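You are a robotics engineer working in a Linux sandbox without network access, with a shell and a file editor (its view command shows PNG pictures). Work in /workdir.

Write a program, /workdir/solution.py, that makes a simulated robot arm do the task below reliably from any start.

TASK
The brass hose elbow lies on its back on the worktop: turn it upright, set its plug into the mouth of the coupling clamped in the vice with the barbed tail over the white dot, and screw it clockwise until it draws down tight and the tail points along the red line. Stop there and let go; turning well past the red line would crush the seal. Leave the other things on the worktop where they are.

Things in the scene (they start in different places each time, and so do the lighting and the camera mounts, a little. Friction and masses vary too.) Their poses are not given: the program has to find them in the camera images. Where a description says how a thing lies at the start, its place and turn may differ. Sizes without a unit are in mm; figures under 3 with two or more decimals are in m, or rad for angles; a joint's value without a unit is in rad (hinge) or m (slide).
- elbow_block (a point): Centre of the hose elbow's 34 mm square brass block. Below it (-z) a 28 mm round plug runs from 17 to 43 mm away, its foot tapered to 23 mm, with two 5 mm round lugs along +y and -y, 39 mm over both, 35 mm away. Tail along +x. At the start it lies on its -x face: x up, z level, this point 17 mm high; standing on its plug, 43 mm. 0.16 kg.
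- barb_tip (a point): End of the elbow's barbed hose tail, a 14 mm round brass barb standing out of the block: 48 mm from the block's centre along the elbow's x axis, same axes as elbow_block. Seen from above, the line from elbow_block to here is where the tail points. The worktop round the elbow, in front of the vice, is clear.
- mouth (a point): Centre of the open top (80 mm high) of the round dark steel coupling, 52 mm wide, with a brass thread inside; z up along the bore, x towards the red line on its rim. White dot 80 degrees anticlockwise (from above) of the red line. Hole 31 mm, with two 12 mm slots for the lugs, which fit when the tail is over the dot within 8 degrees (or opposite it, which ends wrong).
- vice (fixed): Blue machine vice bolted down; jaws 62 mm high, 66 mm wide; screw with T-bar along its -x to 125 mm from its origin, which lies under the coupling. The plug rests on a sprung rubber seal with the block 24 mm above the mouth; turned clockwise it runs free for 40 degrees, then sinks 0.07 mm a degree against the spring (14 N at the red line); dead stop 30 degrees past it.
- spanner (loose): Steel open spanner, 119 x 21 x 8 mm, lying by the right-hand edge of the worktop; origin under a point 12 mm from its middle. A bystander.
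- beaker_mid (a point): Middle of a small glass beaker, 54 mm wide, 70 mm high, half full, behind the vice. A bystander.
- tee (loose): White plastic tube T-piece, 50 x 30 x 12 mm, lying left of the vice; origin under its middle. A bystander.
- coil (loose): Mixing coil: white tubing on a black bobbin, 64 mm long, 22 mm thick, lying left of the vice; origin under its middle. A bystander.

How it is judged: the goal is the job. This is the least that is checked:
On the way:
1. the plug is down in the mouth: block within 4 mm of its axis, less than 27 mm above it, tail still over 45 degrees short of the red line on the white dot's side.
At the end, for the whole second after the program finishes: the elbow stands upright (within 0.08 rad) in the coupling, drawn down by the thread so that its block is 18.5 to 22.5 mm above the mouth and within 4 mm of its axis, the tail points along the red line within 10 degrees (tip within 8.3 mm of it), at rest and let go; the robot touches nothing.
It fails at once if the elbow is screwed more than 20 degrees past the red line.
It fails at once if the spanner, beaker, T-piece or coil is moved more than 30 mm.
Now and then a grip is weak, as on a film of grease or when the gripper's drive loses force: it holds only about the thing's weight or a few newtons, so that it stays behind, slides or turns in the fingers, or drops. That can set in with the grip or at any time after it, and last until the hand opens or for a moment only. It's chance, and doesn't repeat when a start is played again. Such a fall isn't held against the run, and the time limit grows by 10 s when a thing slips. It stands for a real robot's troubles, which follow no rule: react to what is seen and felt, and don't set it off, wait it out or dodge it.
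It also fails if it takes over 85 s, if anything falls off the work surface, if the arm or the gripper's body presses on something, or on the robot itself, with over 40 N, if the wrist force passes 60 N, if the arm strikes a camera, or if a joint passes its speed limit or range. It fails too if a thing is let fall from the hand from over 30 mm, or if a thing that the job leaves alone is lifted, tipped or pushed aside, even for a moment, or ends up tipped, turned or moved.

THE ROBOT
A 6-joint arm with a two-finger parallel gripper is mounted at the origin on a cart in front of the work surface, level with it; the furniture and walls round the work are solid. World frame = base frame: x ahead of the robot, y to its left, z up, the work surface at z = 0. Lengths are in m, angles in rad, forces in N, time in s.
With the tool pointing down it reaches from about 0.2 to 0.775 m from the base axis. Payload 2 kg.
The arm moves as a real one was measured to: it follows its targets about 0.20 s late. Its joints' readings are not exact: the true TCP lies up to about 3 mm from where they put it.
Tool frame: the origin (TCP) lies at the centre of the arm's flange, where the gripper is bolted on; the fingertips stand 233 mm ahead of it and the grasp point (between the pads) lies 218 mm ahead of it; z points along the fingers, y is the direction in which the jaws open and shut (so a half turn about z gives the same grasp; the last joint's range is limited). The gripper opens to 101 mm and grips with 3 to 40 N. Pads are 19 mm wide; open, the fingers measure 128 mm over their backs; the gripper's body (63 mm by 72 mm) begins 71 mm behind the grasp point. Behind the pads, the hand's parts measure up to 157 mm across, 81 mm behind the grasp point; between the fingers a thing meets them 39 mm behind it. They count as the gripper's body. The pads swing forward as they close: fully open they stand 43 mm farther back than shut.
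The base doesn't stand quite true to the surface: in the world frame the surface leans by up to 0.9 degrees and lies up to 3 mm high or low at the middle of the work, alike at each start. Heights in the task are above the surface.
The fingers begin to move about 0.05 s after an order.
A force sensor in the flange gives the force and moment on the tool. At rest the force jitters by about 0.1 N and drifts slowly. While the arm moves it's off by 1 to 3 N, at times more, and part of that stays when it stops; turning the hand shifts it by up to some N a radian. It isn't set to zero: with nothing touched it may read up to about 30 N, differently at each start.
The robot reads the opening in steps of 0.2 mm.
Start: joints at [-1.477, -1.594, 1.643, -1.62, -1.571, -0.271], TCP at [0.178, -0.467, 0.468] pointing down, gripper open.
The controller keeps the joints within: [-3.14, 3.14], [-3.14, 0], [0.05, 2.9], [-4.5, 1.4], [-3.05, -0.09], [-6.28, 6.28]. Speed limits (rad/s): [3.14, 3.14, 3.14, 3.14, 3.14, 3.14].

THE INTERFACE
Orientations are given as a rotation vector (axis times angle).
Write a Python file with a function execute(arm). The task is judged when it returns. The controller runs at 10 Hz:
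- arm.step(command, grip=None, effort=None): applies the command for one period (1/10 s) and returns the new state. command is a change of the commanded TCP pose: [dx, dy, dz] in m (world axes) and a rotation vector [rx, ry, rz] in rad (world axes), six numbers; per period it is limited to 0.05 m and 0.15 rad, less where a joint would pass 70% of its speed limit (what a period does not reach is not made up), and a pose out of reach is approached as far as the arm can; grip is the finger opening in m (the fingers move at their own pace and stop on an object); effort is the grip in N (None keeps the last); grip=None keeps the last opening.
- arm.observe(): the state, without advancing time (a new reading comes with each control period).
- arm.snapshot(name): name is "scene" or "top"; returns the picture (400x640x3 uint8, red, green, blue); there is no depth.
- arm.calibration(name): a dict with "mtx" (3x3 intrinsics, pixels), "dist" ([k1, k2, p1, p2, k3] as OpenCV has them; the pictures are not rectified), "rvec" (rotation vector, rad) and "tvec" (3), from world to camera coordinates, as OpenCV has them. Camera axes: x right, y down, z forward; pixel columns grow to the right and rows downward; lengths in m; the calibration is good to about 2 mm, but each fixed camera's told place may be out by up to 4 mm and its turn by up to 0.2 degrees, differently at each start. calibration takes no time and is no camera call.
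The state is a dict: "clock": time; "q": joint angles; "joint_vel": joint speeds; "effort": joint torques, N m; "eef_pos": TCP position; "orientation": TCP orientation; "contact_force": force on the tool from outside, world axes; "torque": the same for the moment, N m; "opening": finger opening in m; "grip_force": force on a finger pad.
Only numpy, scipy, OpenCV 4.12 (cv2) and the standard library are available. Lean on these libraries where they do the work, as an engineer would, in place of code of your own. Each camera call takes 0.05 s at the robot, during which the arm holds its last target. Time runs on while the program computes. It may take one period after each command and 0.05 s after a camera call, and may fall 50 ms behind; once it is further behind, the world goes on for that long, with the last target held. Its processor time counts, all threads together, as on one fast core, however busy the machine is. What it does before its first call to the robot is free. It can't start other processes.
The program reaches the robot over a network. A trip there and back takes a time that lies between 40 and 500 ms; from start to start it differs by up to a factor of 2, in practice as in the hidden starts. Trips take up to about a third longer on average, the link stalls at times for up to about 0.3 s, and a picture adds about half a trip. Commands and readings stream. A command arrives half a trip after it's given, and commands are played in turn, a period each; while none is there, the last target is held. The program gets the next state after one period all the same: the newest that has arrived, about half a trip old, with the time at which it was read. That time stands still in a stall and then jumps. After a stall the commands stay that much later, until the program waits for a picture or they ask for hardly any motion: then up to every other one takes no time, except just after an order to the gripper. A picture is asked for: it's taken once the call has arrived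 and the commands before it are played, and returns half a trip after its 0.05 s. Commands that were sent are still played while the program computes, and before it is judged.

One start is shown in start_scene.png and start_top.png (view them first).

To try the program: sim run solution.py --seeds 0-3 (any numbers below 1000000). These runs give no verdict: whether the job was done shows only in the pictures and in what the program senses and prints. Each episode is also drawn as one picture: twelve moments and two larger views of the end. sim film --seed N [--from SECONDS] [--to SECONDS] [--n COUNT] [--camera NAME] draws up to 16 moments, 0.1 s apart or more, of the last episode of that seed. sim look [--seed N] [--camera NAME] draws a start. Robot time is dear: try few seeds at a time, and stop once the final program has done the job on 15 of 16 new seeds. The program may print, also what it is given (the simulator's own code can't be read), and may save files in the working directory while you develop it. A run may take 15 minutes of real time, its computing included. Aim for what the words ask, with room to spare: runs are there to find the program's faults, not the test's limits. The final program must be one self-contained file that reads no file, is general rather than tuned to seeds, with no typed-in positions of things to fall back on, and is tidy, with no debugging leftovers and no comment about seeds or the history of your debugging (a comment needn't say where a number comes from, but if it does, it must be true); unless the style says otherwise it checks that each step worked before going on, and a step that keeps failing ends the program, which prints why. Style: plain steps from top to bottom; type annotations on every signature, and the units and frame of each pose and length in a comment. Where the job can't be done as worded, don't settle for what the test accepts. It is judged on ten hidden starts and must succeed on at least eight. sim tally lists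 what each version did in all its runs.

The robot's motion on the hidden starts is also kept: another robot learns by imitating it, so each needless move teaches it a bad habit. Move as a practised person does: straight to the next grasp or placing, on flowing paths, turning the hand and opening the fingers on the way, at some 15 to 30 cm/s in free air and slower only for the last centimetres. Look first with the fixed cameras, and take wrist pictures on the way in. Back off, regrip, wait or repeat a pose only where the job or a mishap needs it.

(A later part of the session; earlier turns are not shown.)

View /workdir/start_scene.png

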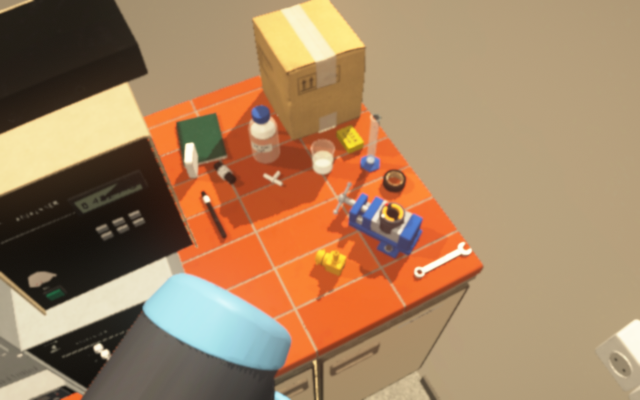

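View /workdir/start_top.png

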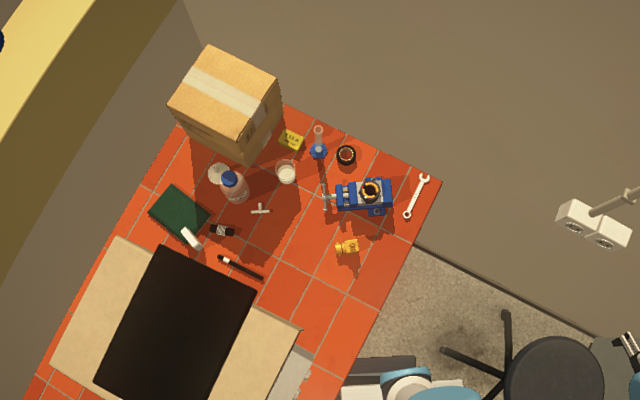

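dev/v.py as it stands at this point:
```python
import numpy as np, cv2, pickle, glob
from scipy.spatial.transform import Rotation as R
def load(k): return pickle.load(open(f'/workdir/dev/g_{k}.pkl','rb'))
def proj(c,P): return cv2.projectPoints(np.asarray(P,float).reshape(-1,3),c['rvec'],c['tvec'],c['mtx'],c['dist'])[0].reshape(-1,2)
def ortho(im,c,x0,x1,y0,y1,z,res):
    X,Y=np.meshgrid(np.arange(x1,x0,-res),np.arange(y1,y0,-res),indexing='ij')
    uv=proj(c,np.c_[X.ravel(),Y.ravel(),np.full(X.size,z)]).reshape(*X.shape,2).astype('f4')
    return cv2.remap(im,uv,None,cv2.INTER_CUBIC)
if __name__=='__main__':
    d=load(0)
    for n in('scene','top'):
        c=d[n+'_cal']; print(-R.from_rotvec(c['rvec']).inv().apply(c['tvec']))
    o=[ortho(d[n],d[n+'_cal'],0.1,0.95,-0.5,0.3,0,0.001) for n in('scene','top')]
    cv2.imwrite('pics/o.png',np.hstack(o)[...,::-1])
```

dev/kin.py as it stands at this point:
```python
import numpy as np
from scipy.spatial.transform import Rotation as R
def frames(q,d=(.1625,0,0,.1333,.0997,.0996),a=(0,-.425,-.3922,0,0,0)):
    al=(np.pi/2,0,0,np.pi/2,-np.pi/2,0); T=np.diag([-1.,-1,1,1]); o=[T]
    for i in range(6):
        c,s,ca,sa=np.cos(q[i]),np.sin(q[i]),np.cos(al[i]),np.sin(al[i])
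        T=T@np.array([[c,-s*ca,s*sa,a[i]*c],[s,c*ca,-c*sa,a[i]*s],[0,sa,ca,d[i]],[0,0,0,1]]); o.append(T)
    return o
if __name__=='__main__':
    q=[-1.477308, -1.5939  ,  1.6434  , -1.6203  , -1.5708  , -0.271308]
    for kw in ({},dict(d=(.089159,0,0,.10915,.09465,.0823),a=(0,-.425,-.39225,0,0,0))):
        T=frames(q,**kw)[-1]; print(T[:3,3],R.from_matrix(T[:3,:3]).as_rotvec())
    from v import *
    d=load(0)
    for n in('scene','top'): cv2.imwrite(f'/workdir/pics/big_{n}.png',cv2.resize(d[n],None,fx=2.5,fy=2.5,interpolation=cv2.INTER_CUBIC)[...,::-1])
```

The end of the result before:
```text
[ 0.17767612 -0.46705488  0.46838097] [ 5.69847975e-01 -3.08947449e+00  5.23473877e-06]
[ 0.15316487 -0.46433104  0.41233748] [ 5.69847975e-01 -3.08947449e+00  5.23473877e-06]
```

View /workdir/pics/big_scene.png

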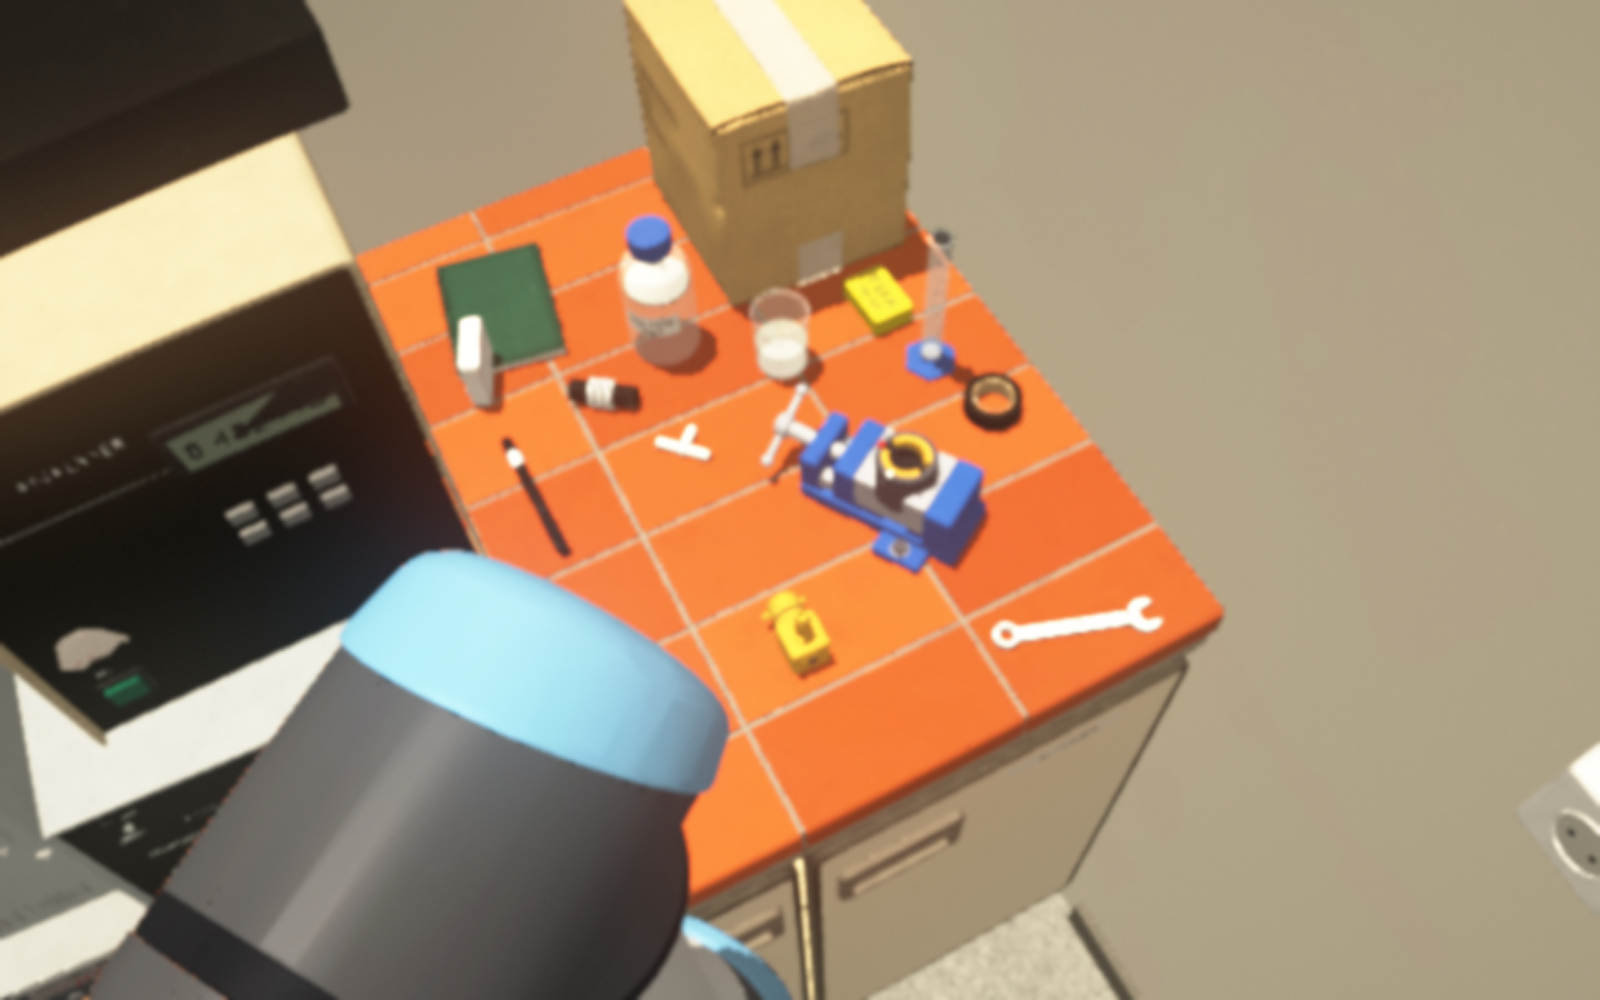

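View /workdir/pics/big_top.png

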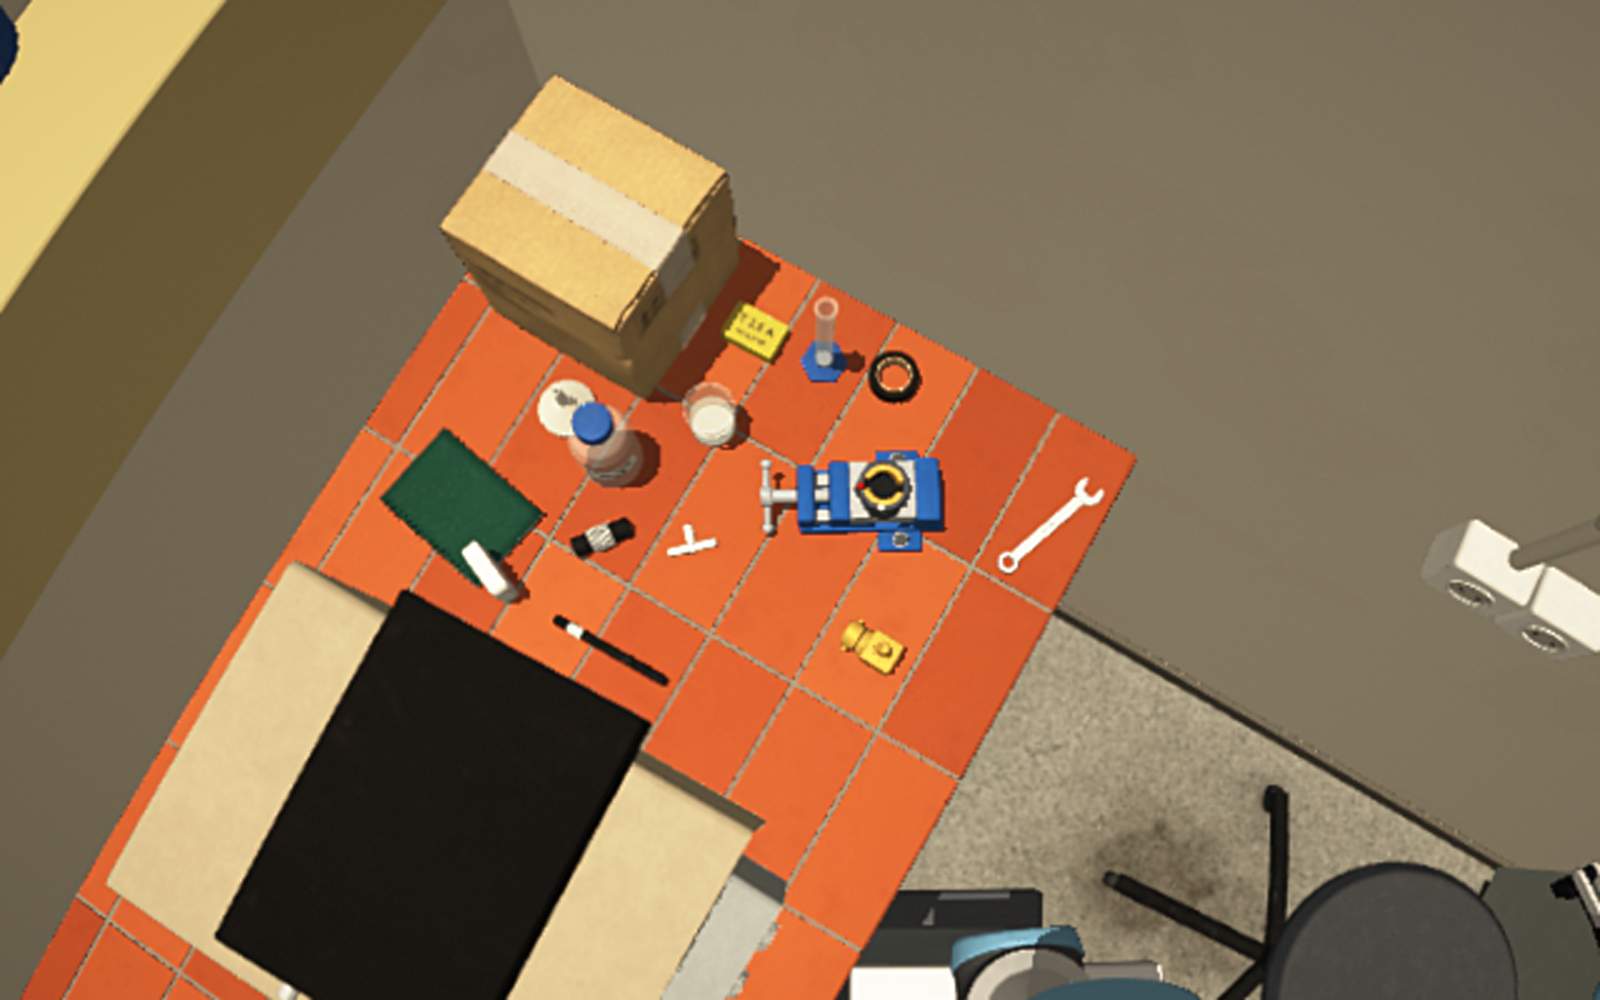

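```bash
cd /workdir; cat > dev/tri.py <<'E'
from v import *
from kin import frames
from scipy.optimize import least_squares
d=load(0)
def tri(a,b):
    f=lambda P:np.r_[proj(d['scene_cal'],P)[0]-np.array(a)/2.5,proj(d['top_cal'],P)[0]-np.array(b)/2.5]
    r=least_squares(f,[.5,.2,.1]); return r.x.round(3),np.abs(r.fun).max().round(1)
for n,a,b in [('box near',(716,130),(618,328)),('box right',(911,62),(727,174)),('bottle',(649,232),(592,421)),('cyl',(938,240),(826,308)),('ana top',(349,104),(650,722)),('ana2',(352,262),(295,563)),('ana3',(104,742),(765,823)),('corner',(1222,610),(1135,457)),('sock',(1570,772),(1476,520)),('mouth',(906,456),(883,485))]: print(n,tri(a,b))
T=frames(d['s']['q'])[-1]; print(R.from_matrix(T[:3,:3].T@R.from_rotvec(d['s']['orientation']).as_matrix()).as_rotvec())
# wall foot
c=d['top_cal']
for z in(-.7,-.8,-.9):
  for p in[(1058,610),(1497,865)]:
    r=least_squares(lambda P:proj(c,[*P,z])[0]-np.array(p)/2.5,[.5,0]); print(z,r.x, r.x@[.866,-.5])
E
python3 dev/tri.py
```

```text
box near (array([0.742, 0.38 , 0.227]), np.float64(0.6))
box right (array([0.895, 0.283, 0.231]), np.float64(0.2))
bottle (array([0.677, 0.414, 0.146]), np.float64(0.5))
cyl (array([0.787, 0.19 , 0.157]), np.float64(1.1))
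ana top (array([0.367, 0.3  , 0.565]), np.float64(0.5))
ana2 (array([0.571, 0.74 , 0.025]), np.float64(4.9))
ana3 (array([0.158, 0.306, 0.304]), np.float64(73.9))
corner (array([ 0.685, -0.149, -0.01 ]), np.float64(0.4))
sock (array([ 0.557, -0.391,  0.218]), np.float64(10.3))
mouth (array([0.632, 0.131, 0.074]), np.float64(0.5))
[ 1.73816706e-16 -7.60070303e-16 -1.57079633e+00]
-0.7 [ 0.6163154  -0.19229251] 0.6298753889269706
-0.7 [ 0.19384894 -0.91514376] 0.6254450615482151
-0.8 [ 0.63052187 -0.21150441] 0.651784148223324
-0.8 [ 0.18758696 -0.96937774] 0.6471391718679007
-0.9 [ 0.64472835 -0.23071631] 0.6736929075196921
-0.9 [ 0.18132497 -1.02361172] 0.6688332821875862
```

```bash
cd /workdir; cat >> dev/tri.py <<'E'
print()
for a in [(352,262),(297,135),(349,104),(325,45),(104,742)]:
  for b in [(765,823),(295,563),(650,722),(400,592),(785,885)]:
    r=tri(a,b)
    if r[1]<8: print(a,b,r)
for p in [(490,555),(352,262)]:
    print(least_squares(lambda P:proj(d['scene_cal'],[*P,0])[0]-np.array(p)/2.5,[.5,0]).x)
for z in (.2,.3,.4,.5):
  print(z,[least_squares(lambda P:proj(c,[*P,z])[0]-np.array(p)/2.5,[.5,0]).x.round(3) for p in [(765,823),(650,722),(785,885)]])
E
python3 dev/tri.py | tail -14; sim look --seed 0 --camera foo
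```

```text
(297, 135) (400, 592) (array([0.469, 0.524, 0.373]), np.float64(3.2))
(297, 135) (785, 885) (array([0.282, 0.213, 0.648]), np.float64(3.7))
(349, 104) (765, 823) (array([0.314, 0.224, 0.634]), np.float64(3.5))
(349, 104) (650, 722) (array([0.367, 0.3  , 0.565]), np.float64(0.5))
(349, 104) (400, 592) (array([0.486, 0.507, 0.386]), np.float64(6.5))
(325, 45) (765, 823) (array([0.314, 0.224, 0.662]), np.float64(3.0))
(325, 45) (650, 722) (array([0.364, 0.296, 0.603]), np.float64(1.0))
(325, 45) (400, 592) (array([0.474, 0.487, 0.452]), np.float64(6.0))
[0.40243819 0.40866443]
[0.59551116 0.75686194]
0.2 [array([0.301, 0.241]), array([0.388, 0.343]), array([0.248, 0.223])]
0.3 [array([0.303, 0.238]), array([0.382, 0.331]), array([0.254, 0.222])]
0.4 [array([0.305, 0.235]), array([0.377, 0.319]), array([0.261, 0.22 ])]
0.5 [array([0.307, 0.231]), array([0.371, 0.307]), array([0.267, 0.218])]
refused: cameras: scene, top
```

```bash
cd /workdir; python3 dev/tri.py | tail -20 | head -8; cat > dev/clear.py <<'E'
import numpy as np, itertools
from scipy.spatial.transform import Rotation as R
from kin import frames
RZ=R.from_rotvec([0,0,-np.pi/2]).as_matrix()
def ik(p,Rt,q):
    q=np.array(q,float)
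    for i in range(200):
        F=frames(q);T=F[-1]
        e=np.r_[p-T[:3,3],R.from_matrix(Rt@(T[:3,:3]@RZ).T).as_rotvec()]
        if np.abs(e).max()<1e-5: return q
        J=np.array([np.r_[np.cross(f[:3,2],T[:3,3]-f[:3,3]),f[:3,2]] for f in F[:6]]).T
        dq=np.linalg.solve(J.T@J+1e-5*np.eye(6),J.T@e); q+=dq*min(1,.2/np.abs(dq).max())
    return None
def spheres(q):
    F=frames(q);P=[f[:3,3] for f in F];a=F[1][:3,2];o=[]
    def seg(n,p,q,r): o.extend((n,p+(q-p)*t,r) for t in np.linspace(0,1,8))
    seg('upper',P[1]+.138*a,P[2]+.138*a,.062);seg('elb',P[2]+.15*a,P[2],.062);seg('fore',P[2]+.007*a,P[3]+.007*a,.045)
    seg('w1',P[3]-.02*a,P[4],.045);z=F[4][:3,2];seg('w2',P[4]-.02*z,P[5],.045);z=F[6][:3,2];seg('w3',P[5]-.02*z,P[6],.045);seg('grip',P[6],P[6]+.12*z,.04)
    return o
U=np.array([.866,-.5,0]);V=np.array([.5,.866,0])
def box(p,lo,hi):
    l=np.array([p@U,p@V,p[2]]);d=np.maximum(np.array(lo)-l,l-np.array(hi));return np.linalg.norm(np.maximum(d,0))+min(d.max(),0)
OB={'ana':([-.3,.35,0],[.15,.85,.45]),'hood':([-.2,.44,0],[.17,.75,.61]),'tray':([-.3,.30,0],[.11,.85,.15]),'box':([.44,.68,0],[.65,.92,.235]),'bottle':([.34,.66,0],[.42,.74,.16]),'cyl':([.56,.53,0],[.61,.58,.165]),'wall':([.665,-2,-1],[1,2,2]),'sock':([.61,-.3,.1],[.7,-.04,.3]),'table':([-1,.21,-1],[.67,1,0])}
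def clr(q):
    S=spheres(q);return min((round(box(p,*b)-r,3),k,n) for k,b in OB.items() for n,p,r in S if not(k=='table' and n=='grip'))
def tool(Re,th,s=1):
    z=-(np.cos(th)*Re[:,2]+np.sin(th)*Re[:,0]);y=s*Re[:,1];return np.c_[np.cross(y,z),y,z]
q0=[0,-1.3,1.5,-1.7,-1.57,0]
if __name__=='__main__':
  for th in (20,25,30,35,45):
    t=np.radians(th);res=[];bad=[]
    for (x,y) in [(.57,.19),(.63,.19),(.57,.06),(.645,.06),(.645,.13)]:
      for h in range(35,210,20):
        Rt=tool(R.from_euler('z',h,degrees=True).as_matrix(),t);q=ik(np.array([x,y,.104])-.214*Rt[:,2],Rt,q0)
        if q is None: bad.append((x,y,h));continue
        res.append((clr(q),x,y,h,q[2].round(2)))
    print(th,'ins',sorted(res)[:3],'minq3',min(r[-1] for r in res),bad);res=[]
    for (x,y) in [(.41,.09),(.41,.17),(.52,.02),(.52,.17),(.45,.03)]:
      for h in (-140,-120,-100,-75):
        z=np.array([np.cos(np.radians(h)),np.sin(np.radians(h)),0]);Re=np.c_[[0,0,1],np.cross(z,[0,0,1]),z]
        Rt=tool(Re,t);q=ik(np.array([x,y,.02])-.214*Rt[:,2],Rt,q0);res.append((clr(q),x,y,h,list(q.round(2).tolist())))
    print('  pick',sorted(res)[:2],np.min([r[-1] for r in res],0),np.max([r[-1] for r in res],0))
E
python3 dev/clear.py | sed 's/np.float64//g'
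```

```text
(352, 262) (765, 823) (array([0.301, 0.234, 0.555]), np.float64(4.3))
(352, 262) (295, 563) (array([0.571, 0.74 , 0.025]), np.float64(4.9))
(352, 262) (400, 592) (array([0.5  , 0.582, 0.184]), np.float64(1.8))
(352, 262) (785, 885) (array([0.28 , 0.212, 0.583]), np.float64(5.1))
(297, 135) (765, 823) (array([0.301, 0.233, 0.628]), np.float64(5.8))
(297, 135) (295, 563) (array([0.522, 0.642, 0.275]), np.float64(3.4))
(297, 135) (400, 592) (array([0.469, 0.524, 0.373]), np.float64(3.2))
(297, 135) (785, 885) (array([0.282, 0.213, 0.648]), np.float64(3.7))
20 ins [(((0.011), 'ana', 'w2'), 0.57, 0.19, 155, (1.93)), (((0.014), 'hood', 'w2'), 0.57, 0.19, 115, (1.71)), (((0.016), 'ana', 'elb'), 0.63, 0.19, 35, (1.05))] minq3 1.05 []
  pick [(((-0.042), 'wall', 'w3'), 0.52, 0.02, -75, [-0.62, -0.8, 1.5, -1.13, -0.93, 0.27]), (((0.021), 'sock', 'w3'), 0.52, 0.02, -100, [-0.77, -1.0, 1.91, -1.48, -0.68, 0.47])] [-1.18 -1.43  1.5  -4.73 -0.99  0.24] [-0.41  0.17  3.09 -1.13 -0.35  2.37]
25 ins [(((-0.01), 'ana', 'elb'), 0.63, 0.19, 35, (0.93)), (((-0.01), 'ana', 'w2'), 0.57, 0.19, 155, (1.99)), (((-0.004), 'ana', 'w2'), 0.57, 0.19, 135, (1.87))] minq3 0.93 []
  pick [(((-0.034), 'wall', 'w3'), 0.52, 0.02, -75, [-0.61, -0.86, 1.55, -1.23, -0.95, 0.34]), (((0.029), 'sock', 'w3'), 0.52, 0.02, -100, [-0.76, -1.06, 1.95, -1.59, -0.71, 0.57])] [-1.12 -1.53  1.55 -4.48 -1.    0.3 ] [-0.4  -0.25  3.07 -1.23 -0.44  2.32]
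30 ins [(((-0.033), 'ana', 'elb'), 0.63, 0.19, 35, (0.78)), (((-0.029), 'ana', 'w2'), 0.57, 0.19, 155, (2.05)), (((-0.024), 'ana', 'w2'), 0.57, 0.19, 135, (1.9))] minq3 0.78 []
  pick [(((-0.025), 'wall', 'w3'), 0.52, 0.02, -75, [-0.6, -0.92, 1.59, -1.32, -0.97, 0.41]), (((0.039), 'sock', 'w3'), 0.52, 0.02, -100, [-0.73, -1.11, 1.98, -1.69, -0.75, 0.67])] [-1.05 -1.6   1.59 -4.08 -1.02  0.37] [-0.38 -0.74  3.03 -1.32 -0.52  2.3 ]
35 ins [(((-0.049), 'ana', 'elb'), 0.63, 0.19, 35, (0.62)), (((-0.048), 'ana', 'w2'), 0.57, 0.19, 155, (2.1)), (((-0.043), 'ana', 'elb'), 0.63, 0.19, 55, (0.82))] minq3 0.62 []
  pick [(((-0.014), 'wall', 'w3'), 0.52, 0.02, -75, [-0.58, -0.98, 1.64, -1.42, -1.0, 0.47]), (((0.052), 'sock', 'w3'), 0.52, 0.02, -100, [-0.71, -1.16, 2.0, -1.78, -0.79, 0.77])] [-0.97 -1.67  1.64 -3.73 -1.04  0.43] [-0.36 -0.98  2.99 -1.42 -0.61  2.29]
45 ins [(((-0.075), 'ana', 'elb'), 0.63, 0.19, 55, (0.54)), (((-0.075), 'ana', 'w2'), 0.57, 0.19, 135, (1.98)), (((-0.063), 'hood', 'w2'), 0.57, 0.19, 115, (1.74))] minq3 0.17 [(0.63, 0.19, 35)]
  pick [(((0.013), 'wall', 'w3'), 0.52, 0.02, -75, [-0.55, -1.08, 1.73, -1.59, -1.06, 0.6]), (((0.074), 'ana', 'grip'), 0.41, 0.17, -140, [-0.47, -1.53, 2.87, -3.28, -0.86, 2.11])] [-0.84 -1.75  1.73 -3.33 -1.09  0.55] [-0.31 -1.08  2.87 -1.59 -0.79  2.3 ]
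```

```bash
cd /workdir; cat > dev/v3.py <<'E'
from v import *
rows=[]
for n in('top','scene'):
  a=[];b=[];c2=[]
  for k,(e,m) in {0:((.472,.135),(.632,.131)),2:((.483,.08),(.57,.15)),5:((.415,.105),(.607,.10)),6:((.46,.07),(.6,.135)),11:((.51,.1),(.625,.06)),9:((.415,.1),(.615,.065))}.items():
    d=load(k)
    for L,P in((a,[*e,.02]),(b,[*m,.08])):
      u,v=proj(d[n+'_cal'],P)[0].astype(int);cr=d[n][v-22:v+22,u-22:u+22];L.append(cv2.resize(cr,None,fx=6,fy=6,interpolation=0))
      if L is a:
        f=cr.astype('f4');g=(f[...,1]-f[...,2])/(f[...,0]+1);c2.append(cv2.resize(np.repeat((g*300).clip(0,255).astype('u1')[...,None],3,2),None,fx=6,fy=6,interpolation=0));print(n,k,np.percentile(g,[5,50,80,90,97]).round(2))
  rows+=[np.hstack(a),np.hstack(c2),np.hstack(b)]
cv2.imwrite('/workdir/pics/z.png',np.vstack(rows)[...,::-1])
E
python3 dev/v3.py
```

View /workdir/pics/z.png

```text
top 0 [0.19 0.25 0.26 0.47 0.53]
top 2 [0.08 0.25 0.27 0.43 0.5 ]
top 5 [0.22 0.3  0.35 0.53 0.6 ]
top 6 [0.19 0.23 0.29 0.45 0.57]
top 11 [0.18 0.24 0.26 0.46 0.51]
top 9 [0.19 0.23 0.27 0.47 0.57]
scene 0 [0.23 0.33 0.46 0.58 0.61]
scene 2 [0.24 0.37 0.48 0.57 0.63]
scene 5 [-0.11  0.43  0.64  0.67  0.69]
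scene 6 [0.23 0.38 0.51 0.6  0.61]
scene 11 [0.2  0.33 0.49 0.55 0.64]
scene 9 [-0.07  0.31  0.53  0.64  0.66]
```

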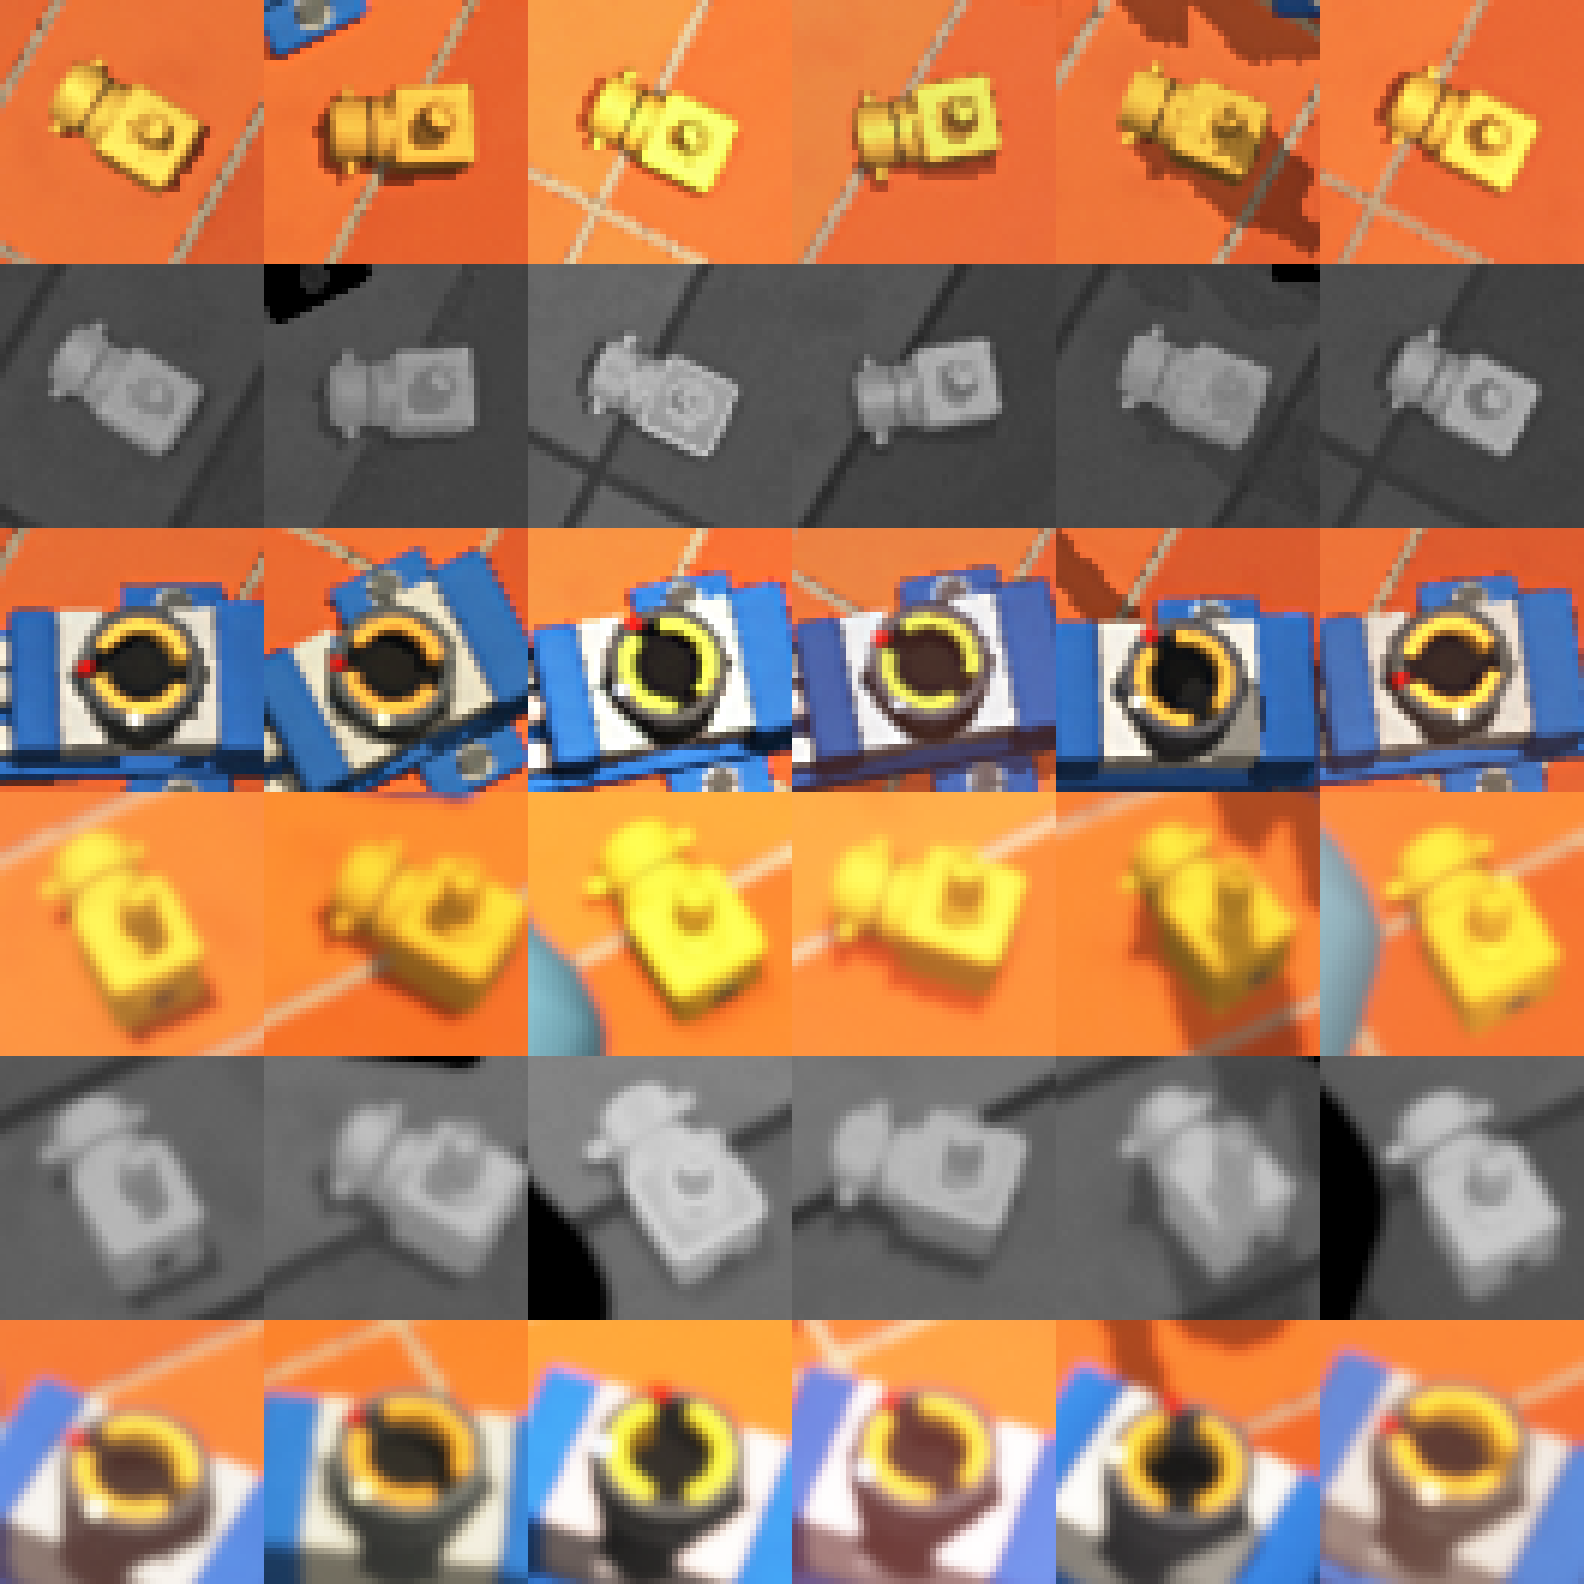

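```bash
cd /workdir; cat > dev/clear2.py <<'E'
from clear import *
import clear
OB['ana'][1][2]=.56
def selfc(q):
    S=spheres(q);A=[s for s in S if s[0] in('w2','w3','grip')];B=[s for s in S if s[0]=='upper']+[('b',np.array([0,0,z]),.075) for z in(0,.1,.2)]
    return round(min(np.linalg.norm(a[1]-b[1])-a[2]-b[2] for a in A for b in B),3)
for th in (45,50,55):
  t=np.radians(th);print(th)
  for h in (185,200,215,230,245):
    res=[]
    for (x,y) in [(.44,.15),(.44,.05),(.52,.04),(.51,.16)]:
        Rt=tool(R.from_euler('z',h,degrees=True).as_matrix(),t);q=ik(np.array([x,y,.043])-.214*Rt[:,2],Rt,q0)
        res.append((clr(q),selfc(q),q[2].round(2),q[3].round(2)))
    print(' ',h,min(r[0] for r in res),min(r[1] for r in res),max(r[2] for r in res),min(r[3] for r in res))
  res=[]
  for (x,y) in [(.41,.09),(.41,.17),(.52,.02),(.52,.17),(.45,.03)]:
      for h in (-140,-120,-100,-75):
        z=np.array([np.cos(np.radians(h)),np.sin(np.radians(h)),0]);Re=np.c_[[0,0,1],np.cross(z,[0,0,1]),z]
        Rt=tool(Re,t);q=ik(np.array([x,y,.02])-.214*Rt[:,2],Rt,q0);res.append((clr(q),selfc(q),q[2].round(2)))
  print('  pick',min(r[0] for r in res),min(r[1] for r in res),max(r[2] for r in res))
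for (x,y) in [(.57,.19),(.63,.19),(.645,.06),(.42,.17)]:
    Rt=tool(np.eye(3),0);q=ik(np.array([x,y,.11])-.214*Rt[:,2],Rt,q0);print(clr(q))
E
python3 dev/clear2.py | sed 's/np.float64//g'
```

```text
45
  185 ((0.038), 'tray', 'w2') -0.019 2.89 -3.75
  200 ((0.071), 'tray', 'w2') -0.016 2.86 -3.61
  215 ((0.101), 'ana', 'grip') 0.009 2.79 -3.32
  230 ((0.1), 'tray', 'upper') 0.048 2.68 -2.94
  245 ((0.1), 'tray', 'upper') 0.101 2.52 -2.53
  pick ((0.013), 'wall', 'w3') -0.016 2.87
50
  185 ((0.034), 'tray', 'w2') -0.041 2.96 -4.05
  200 ((0.074), 'tray', 'w1') -0.039 2.94 -3.94
  215 ((0.1), 'tray', 'upper') -0.011 2.86 -3.51
  230 ((0.101), 'tray', 'upper') 0.031 2.73 -3.03
  245 ((0.101), 'tray', 'upper') 0.094 2.55 -2.54
  pick ((0.028), 'wall', 'w3') 0.006 2.8
55
  185 ((0.03), 'tray', 'w3') -0.071 3.01 -4.63
  200 ((0.075), 'tray', 'w3') -0.063 3.01 -4.34
  215 ((0.101), 'tray', 'upper') -0.027 2.91 -3.71
  230 ((0.101), 'tray', 'upper') 0.017 2.77 -3.13
  245 ((0.1), 'tray', 'upper') 0.09 2.56 -2.53
  pick ((0.044), 'wall', 'w3') 0.03 2.73
((0.095), 'ana', 'elb')
((0.065), 'ana', 'elb')
((0.085), 'ana', 'elb')
((0.023), 'ana', 'w2')
```

```bash
cd /workdir; cat > dev/vis.py <<'E'
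from __future__ import annotations
from dataclasses import dataclass
from typing import Any
import cv2
import numpy as np
from scipy.optimize import least_squares
from scipy.spatial.transform import Rotation
from scipy.special import expit
MOUTH_HEIGHT=.08; DOT_ANGLE=np.radians(80)
class View:
    def __init__(self,image,cal,blur):
        self.rgb=image.astype(np.float32); self.cal=cal; self.blur=blur
        self.rot=Rotation.from_rotvec(cal['rvec']); self.eye=-self.rot.inv().apply(cal['tvec'])
    def project(self,p):
        c=self.cal
        return cv2.projectPoints(np.asarray(p,float).reshape(-1,3),c['rvec'],c['tvec'],c['mtx'],c['dist'])[0].reshape(-1,2)
    def lift(self,uv,z):
        n=cv2.undistortPoints(np.asarray(uv,float).reshape(-1,1,2),self.cal['mtx'],self.cal['dist']).reshape(-1,2)
        r=self.rot.inv().apply(np.c_[n,np.ones(len(n))])
        return self.eye+r*((z-self.eye[2])/r[:,2:])
def blue_centre(v):
    r,g,b=v.rgb.transpose(2,0,1)
    m=((b>1.35*r)&(b>1.15*g)&(b>50)).astype(np.uint8)
    n,l,s,c=cv2.connectedComponentsWithStats(cv2.morphologyEx(m,cv2.MORPH_CLOSE,np.ones((9,9))))
    return c[1+np.argmax(s[1:,4])]
if __name__=='__main__':
    from v import load
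    def feats(rgb):
        return rgb
    acc=[]
    for k in range(16):
        d=load(k);v=View(d['top'],d['top_cal'],.6)
        c=blue_centre(v);x0,y0=(c-40).astype(int)
        w=v.rgb[y0:y0+80,x0:x0+80];f=np.minimum(w[...,0],w[...,1])-w[...,2]
        yy,xx=np.mgrid[-10:11,-10:11];rr=np.hypot(xx,yy)*.0025
        T=((rr>.0155)&(rr<.021)).astype('f4')
        s=cv2.matchTemplate(f.clip(0),T,cv2.TM_CCOEFF_NORMED);_,mx,_,loc=cv2.minMaxLoc(s)
        p=v.lift([x0+loc[0]+10,y0+loc[1]+10],.08)[0];print(k,round(mx,2),p.round(3))
        def mod(x,P,wd):
            dd=(P[:,:2]-x[:2]/1000)*1000;c,s=np.cos(x[2]),np.sin(x[2]);a=dd@[c,s];b=dd@[-s,c];r=np.hypot(a,b)
            sl=np.abs(dd@[np.cos(x[2]+DOT_ANGLE),np.sin(x[2]+DOT_ANGLE)])
            S=lambda t:expit(t/wd)
            ring=S(r-x[3])*S(x[4]-r)*S(sl-x[5])
            red=S(x[7]-np.abs(b))*S(x[8]-np.abs(a-x[6]))
            dot=S(x[10]-np.hypot(a-x[9]*np.cos(DOT_ANGLE),b-x[9]*np.sin(DOT_ANGLE)))
            return np.c_[np.ones(len(r)),S(r-18),ring,red,dot]
        for n,wd in(('top',.7),('scene',1.)):
            v=View(d[n],d[n+'_cal'],.6)
            if n=='scene':
                c=v.project(p)[0];x0,y0=(c-20).astype(int);w=v.rgb[y0:y0+40,x0:x0+40];f=np.minimum(w[...,0],w[...,1])-w[...,2]
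                uv=np.mgrid[-14:15,-14:15][::-1].reshape(2,-1).T;rr=np.linalg.norm(v.lift(uv+c,.08)-p,axis=1).reshape(29,29)
                s=cv2.matchTemplate(f.clip(0),((rr>.0155)&(rr<.021)).astype('f4'),cv2.TM_CCOEFF_NORMED);_,mx,_,loc=cv2.minMaxLoc(s);p=v.lift([x0+loc[0]+14,y0+loc[1]+14],.08)[0]
            c=v.project(p)[0].round().astype(int);uv=np.mgrid[-16:17,-16:17].reshape(2,-1).T+c;P=v.lift(uv,.08)
            x=np.r_[p[:2]*1000,0,15.5,21,6,23,2.5,3,23,2.5]
            for it in range(2):
                m=np.linalg.norm(P[:,:2]-x[:2]/1000,axis=1)<.0245;Y=v.rgb[uv[m,1],uv[m,0]]
                def res(x):
                    A=mod(x,P[m],wd);return (A@np.linalg.lstsq(A,Y,rcond=None)[0]-Y).ravel()
                if it==0: x[2]=min(np.radians(np.arange(0,360,10)),key=lambda a:(res(np.r_[x[:2],a,x[3:]])**2).sum())
                r=least_squares(res,x);x=r.x
            print('   ',n,x[:2].round(1),np.degrees(x[2]).round(1),x[3:].round(1),r.fun.std().round(1))
E
cd dev; python3 vis.py
```

```text
0 0.7 [0.631 0.13  0.08 ]
    top [632.5 130.3] 93.3 [ 1.45000000e+01  2.08000000e+01  5.70000000e+00  1.22636416e+07
  9.15882750e+06 -4.53800000e+02  2.39000000e+01  3.60000000e+00] 17.6
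    scene [627.7 130.6] 91.8 [12.4 20.5  4.7 21.4  3.1  3.  22.   3.9] 14.4
1 0.68 [0.618 0.097 0.08 ]
    top [618.1  97.8] 32.0 [1.4200e+01 2.0900e+01 5.3000e+00 1.2454e+04 3.3000e+00 1.2433e+04
 2.4000e+01 3.5000e+00] 16.4
    scene [612.4 100.9] 32.4 [ 1.23000000e+01  2.10000000e+01  5.10000000e+00 -1.02140116e+13
  3.56196694e+13 -4.35300000e+02  2.90000000e+01  8.50000000e+00] 18.7
2 0.71 [0.571 0.153 0.08 ]
    top [569.9 153. ] 87.6 [ 1.4400000e+01  2.0700000e+01  5.8000000e+00 -2.4167867e+06
  8.9671920e+05 -4.1610000e+02  2.4000000e+01  3.6000000e+00] 16.9
    scene [573.9 148.4] 86.6 [12.6 20.2  4.9 21.7  3.5  2.7 22.6  3.6] 14.8
3 0.66 [0.626 0.117 0.08 ]
    top [626.1 116.5] 55.0 [14.6 19.9  5.5 23.2  2.7  2.9 22.9  3.1] 14.5
    scene [626.6 119.6] 54.5 [1.27000e+01 2.03000e+01 5.40000e+00 3.11673e+04 3.90000e+00 3.11482e+04
 2.44000e+01 4.90000e+00] 13.5
4 0.72 [0.638 0.066 0.08 ]
    top [638.4  67.4] 43.7 [1.45000e+01 2.02000e+01 5.60000e+00 1.62625e+04 3.20000e+00 1.62426e+04
 2.35000e+01 3.70000e+00] 16.0
    scene [641.4  67.1] 42.3 [1.27000e+01 2.00000e+01 5.30000e+00 3.03348e+04 3.90000e+00 3.03165e+04
 2.42000e+01 5.00000e+00] 13.9
5 0.67 [0.607 0.099 0.08 ]
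    top [606.6  99.8] 36.5 [14.3 20.8  5.5 23.   3.   2.8 24.   3.5] 17.9
    scene [610.3 100.2] 37.5 [1.28000e+01 2.37000e+01 5.10000e+00 4.14869e+04 4.60000e+00 4.14679e+04
 2.44000e+01 5.60000e+00] 16.0
6 0.68 [0.6   0.134 0.08 ]
    top [601.1 135.1] 66.1 [1.48000e+01 2.05000e+01 6.00000e+00 1.80647e+04 3.60000e+00 1.80452e+04
 2.28000e+01 2.10000e+00] 13.2
    scene [603.  137.8] 64.2 [12.7 20.5  5.5 21.4  3.6  3.4 24.8  5.3] 13.9
7 0.75 [0.574 0.168 0.08 ]
    top [572.8 167.9] 106.7 [14.6 20.5  5.9 22.6  3.   2.7 23.4  3. ] 16.9
    scene [568.6 167.3] 106.0 [12.5 20.4  4.9 21.1  4.   2.6 22.4  3.6] 14.3
8 0.73 [0.561 0.188 0.08 ]
    top [561.4 187.7] 80.6 [ 1.460000e+01  2.030000e+01  5.800000e+00  1.407607e+05  6.923454e+05
 -3.600000e+01  2.410000e+01  3.800000e+00] 17.5
    scene [566.5 189.2] 79.6 [1.29000e+01 2.28000e+01 5.20000e+00 2.10043e+04 1.32800e+02 2.09824e+04
 2.36000e+01 4.30000e+00] 14.0
9 0.68 [0.617 0.068 0.08 ]
    top [617.1  67.1] 107.0 [14.3 21.   5.9 22.4  2.9  2.8 23.5  3.2] 15.8
    scene [618.6  68. ] 106.1 [12.  20.3  3.8 21.3  4.3  2.8 21.3  4.1] 15.9
10 0.64 [0.603 0.141 0.08 ]
    top [603.5 141.7] 129.7 [14.3 20.8  5.6 22.4  2.9  3.3 24.8  4.1] 18.1
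    scene [597.2 143.8] 129.8 [12.5 19.9  4.8 21.3  3.8  3.1 22.1  3.5] 18.7
11 0.7 [0.62  0.063 0.08 ]
    top [621.1  63.4] 38.4 [1.45000e+01 2.04000e+01 5.50000e+00 1.17209e+04 3.00000e+00 1.17005e+04
 2.31000e+01 2.90000e+00] 14.2
    scene [621.8  63.1] 37.0 [1.24000e+01 2.05000e+01 5.40000e+00 3.71988e+04 3.80000e+00 3.71797e+04
 2.57000e+01 5.70000e+00] 18.2
12 0.61 [0.656 0.187 0.08 ]
    top [657.7 188.3] 40.5 [ 1.41000000e+01  2.07000000e+01  5.80000000e+00  2.11299980e+10
 -9.46382963e+09 -4.78000000e+02  2.36000000e+01  3.00000000e+00] 21.5
    scene [658.6 184.9] 40.2 [1.26000e+01 2.26000e+01 5.50000e+00 2.98343e+04 4.00000e+00 2.98152e+04
 2.94000e+01 8.30000e+00] 13.3
13 0.7 [0.652 0.176 0.08 ]
    top [651.3 176.2] 32.5 [  14.5   20.7    5.7 2733.     3.3 2712.1   23.7    3.4] 15.9
    scene [648.9 176.8] 31.9 [1.24000e+01 2.11000e+01 5.60000e+00 3.59412e+04 4.30000e+00 3.59223e+04
 3.92000e+01 1.80000e+01] 16.4
14 0.72 [0.62  0.127 0.08 ]
    top [620.9 125.5] 113.4 [  14.4   20.9    5.7 2569.8    3.4 2549.4   23.9    3.7] 15.2
    scene [622.3 124.4] 113.0 [12.2 20.5  4.1 19.3 11.9  2.5 21.8  4. ] 15.2
15 0.75 [0.604 0.089 0.08 ]
    top [604.6  88.8] 58.4 [1.44000e+01 2.09000e+01 5.70000e+00 1.25921e+04 3.10000e+00 1.25729e+04
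 2.43000e+01 3.90000e+00] 16.5
    scene [604.6  84.2] 56.8 [12.5 20.   4.9 21.4  3.6  3.1 23.1  4.4] 18.0
```

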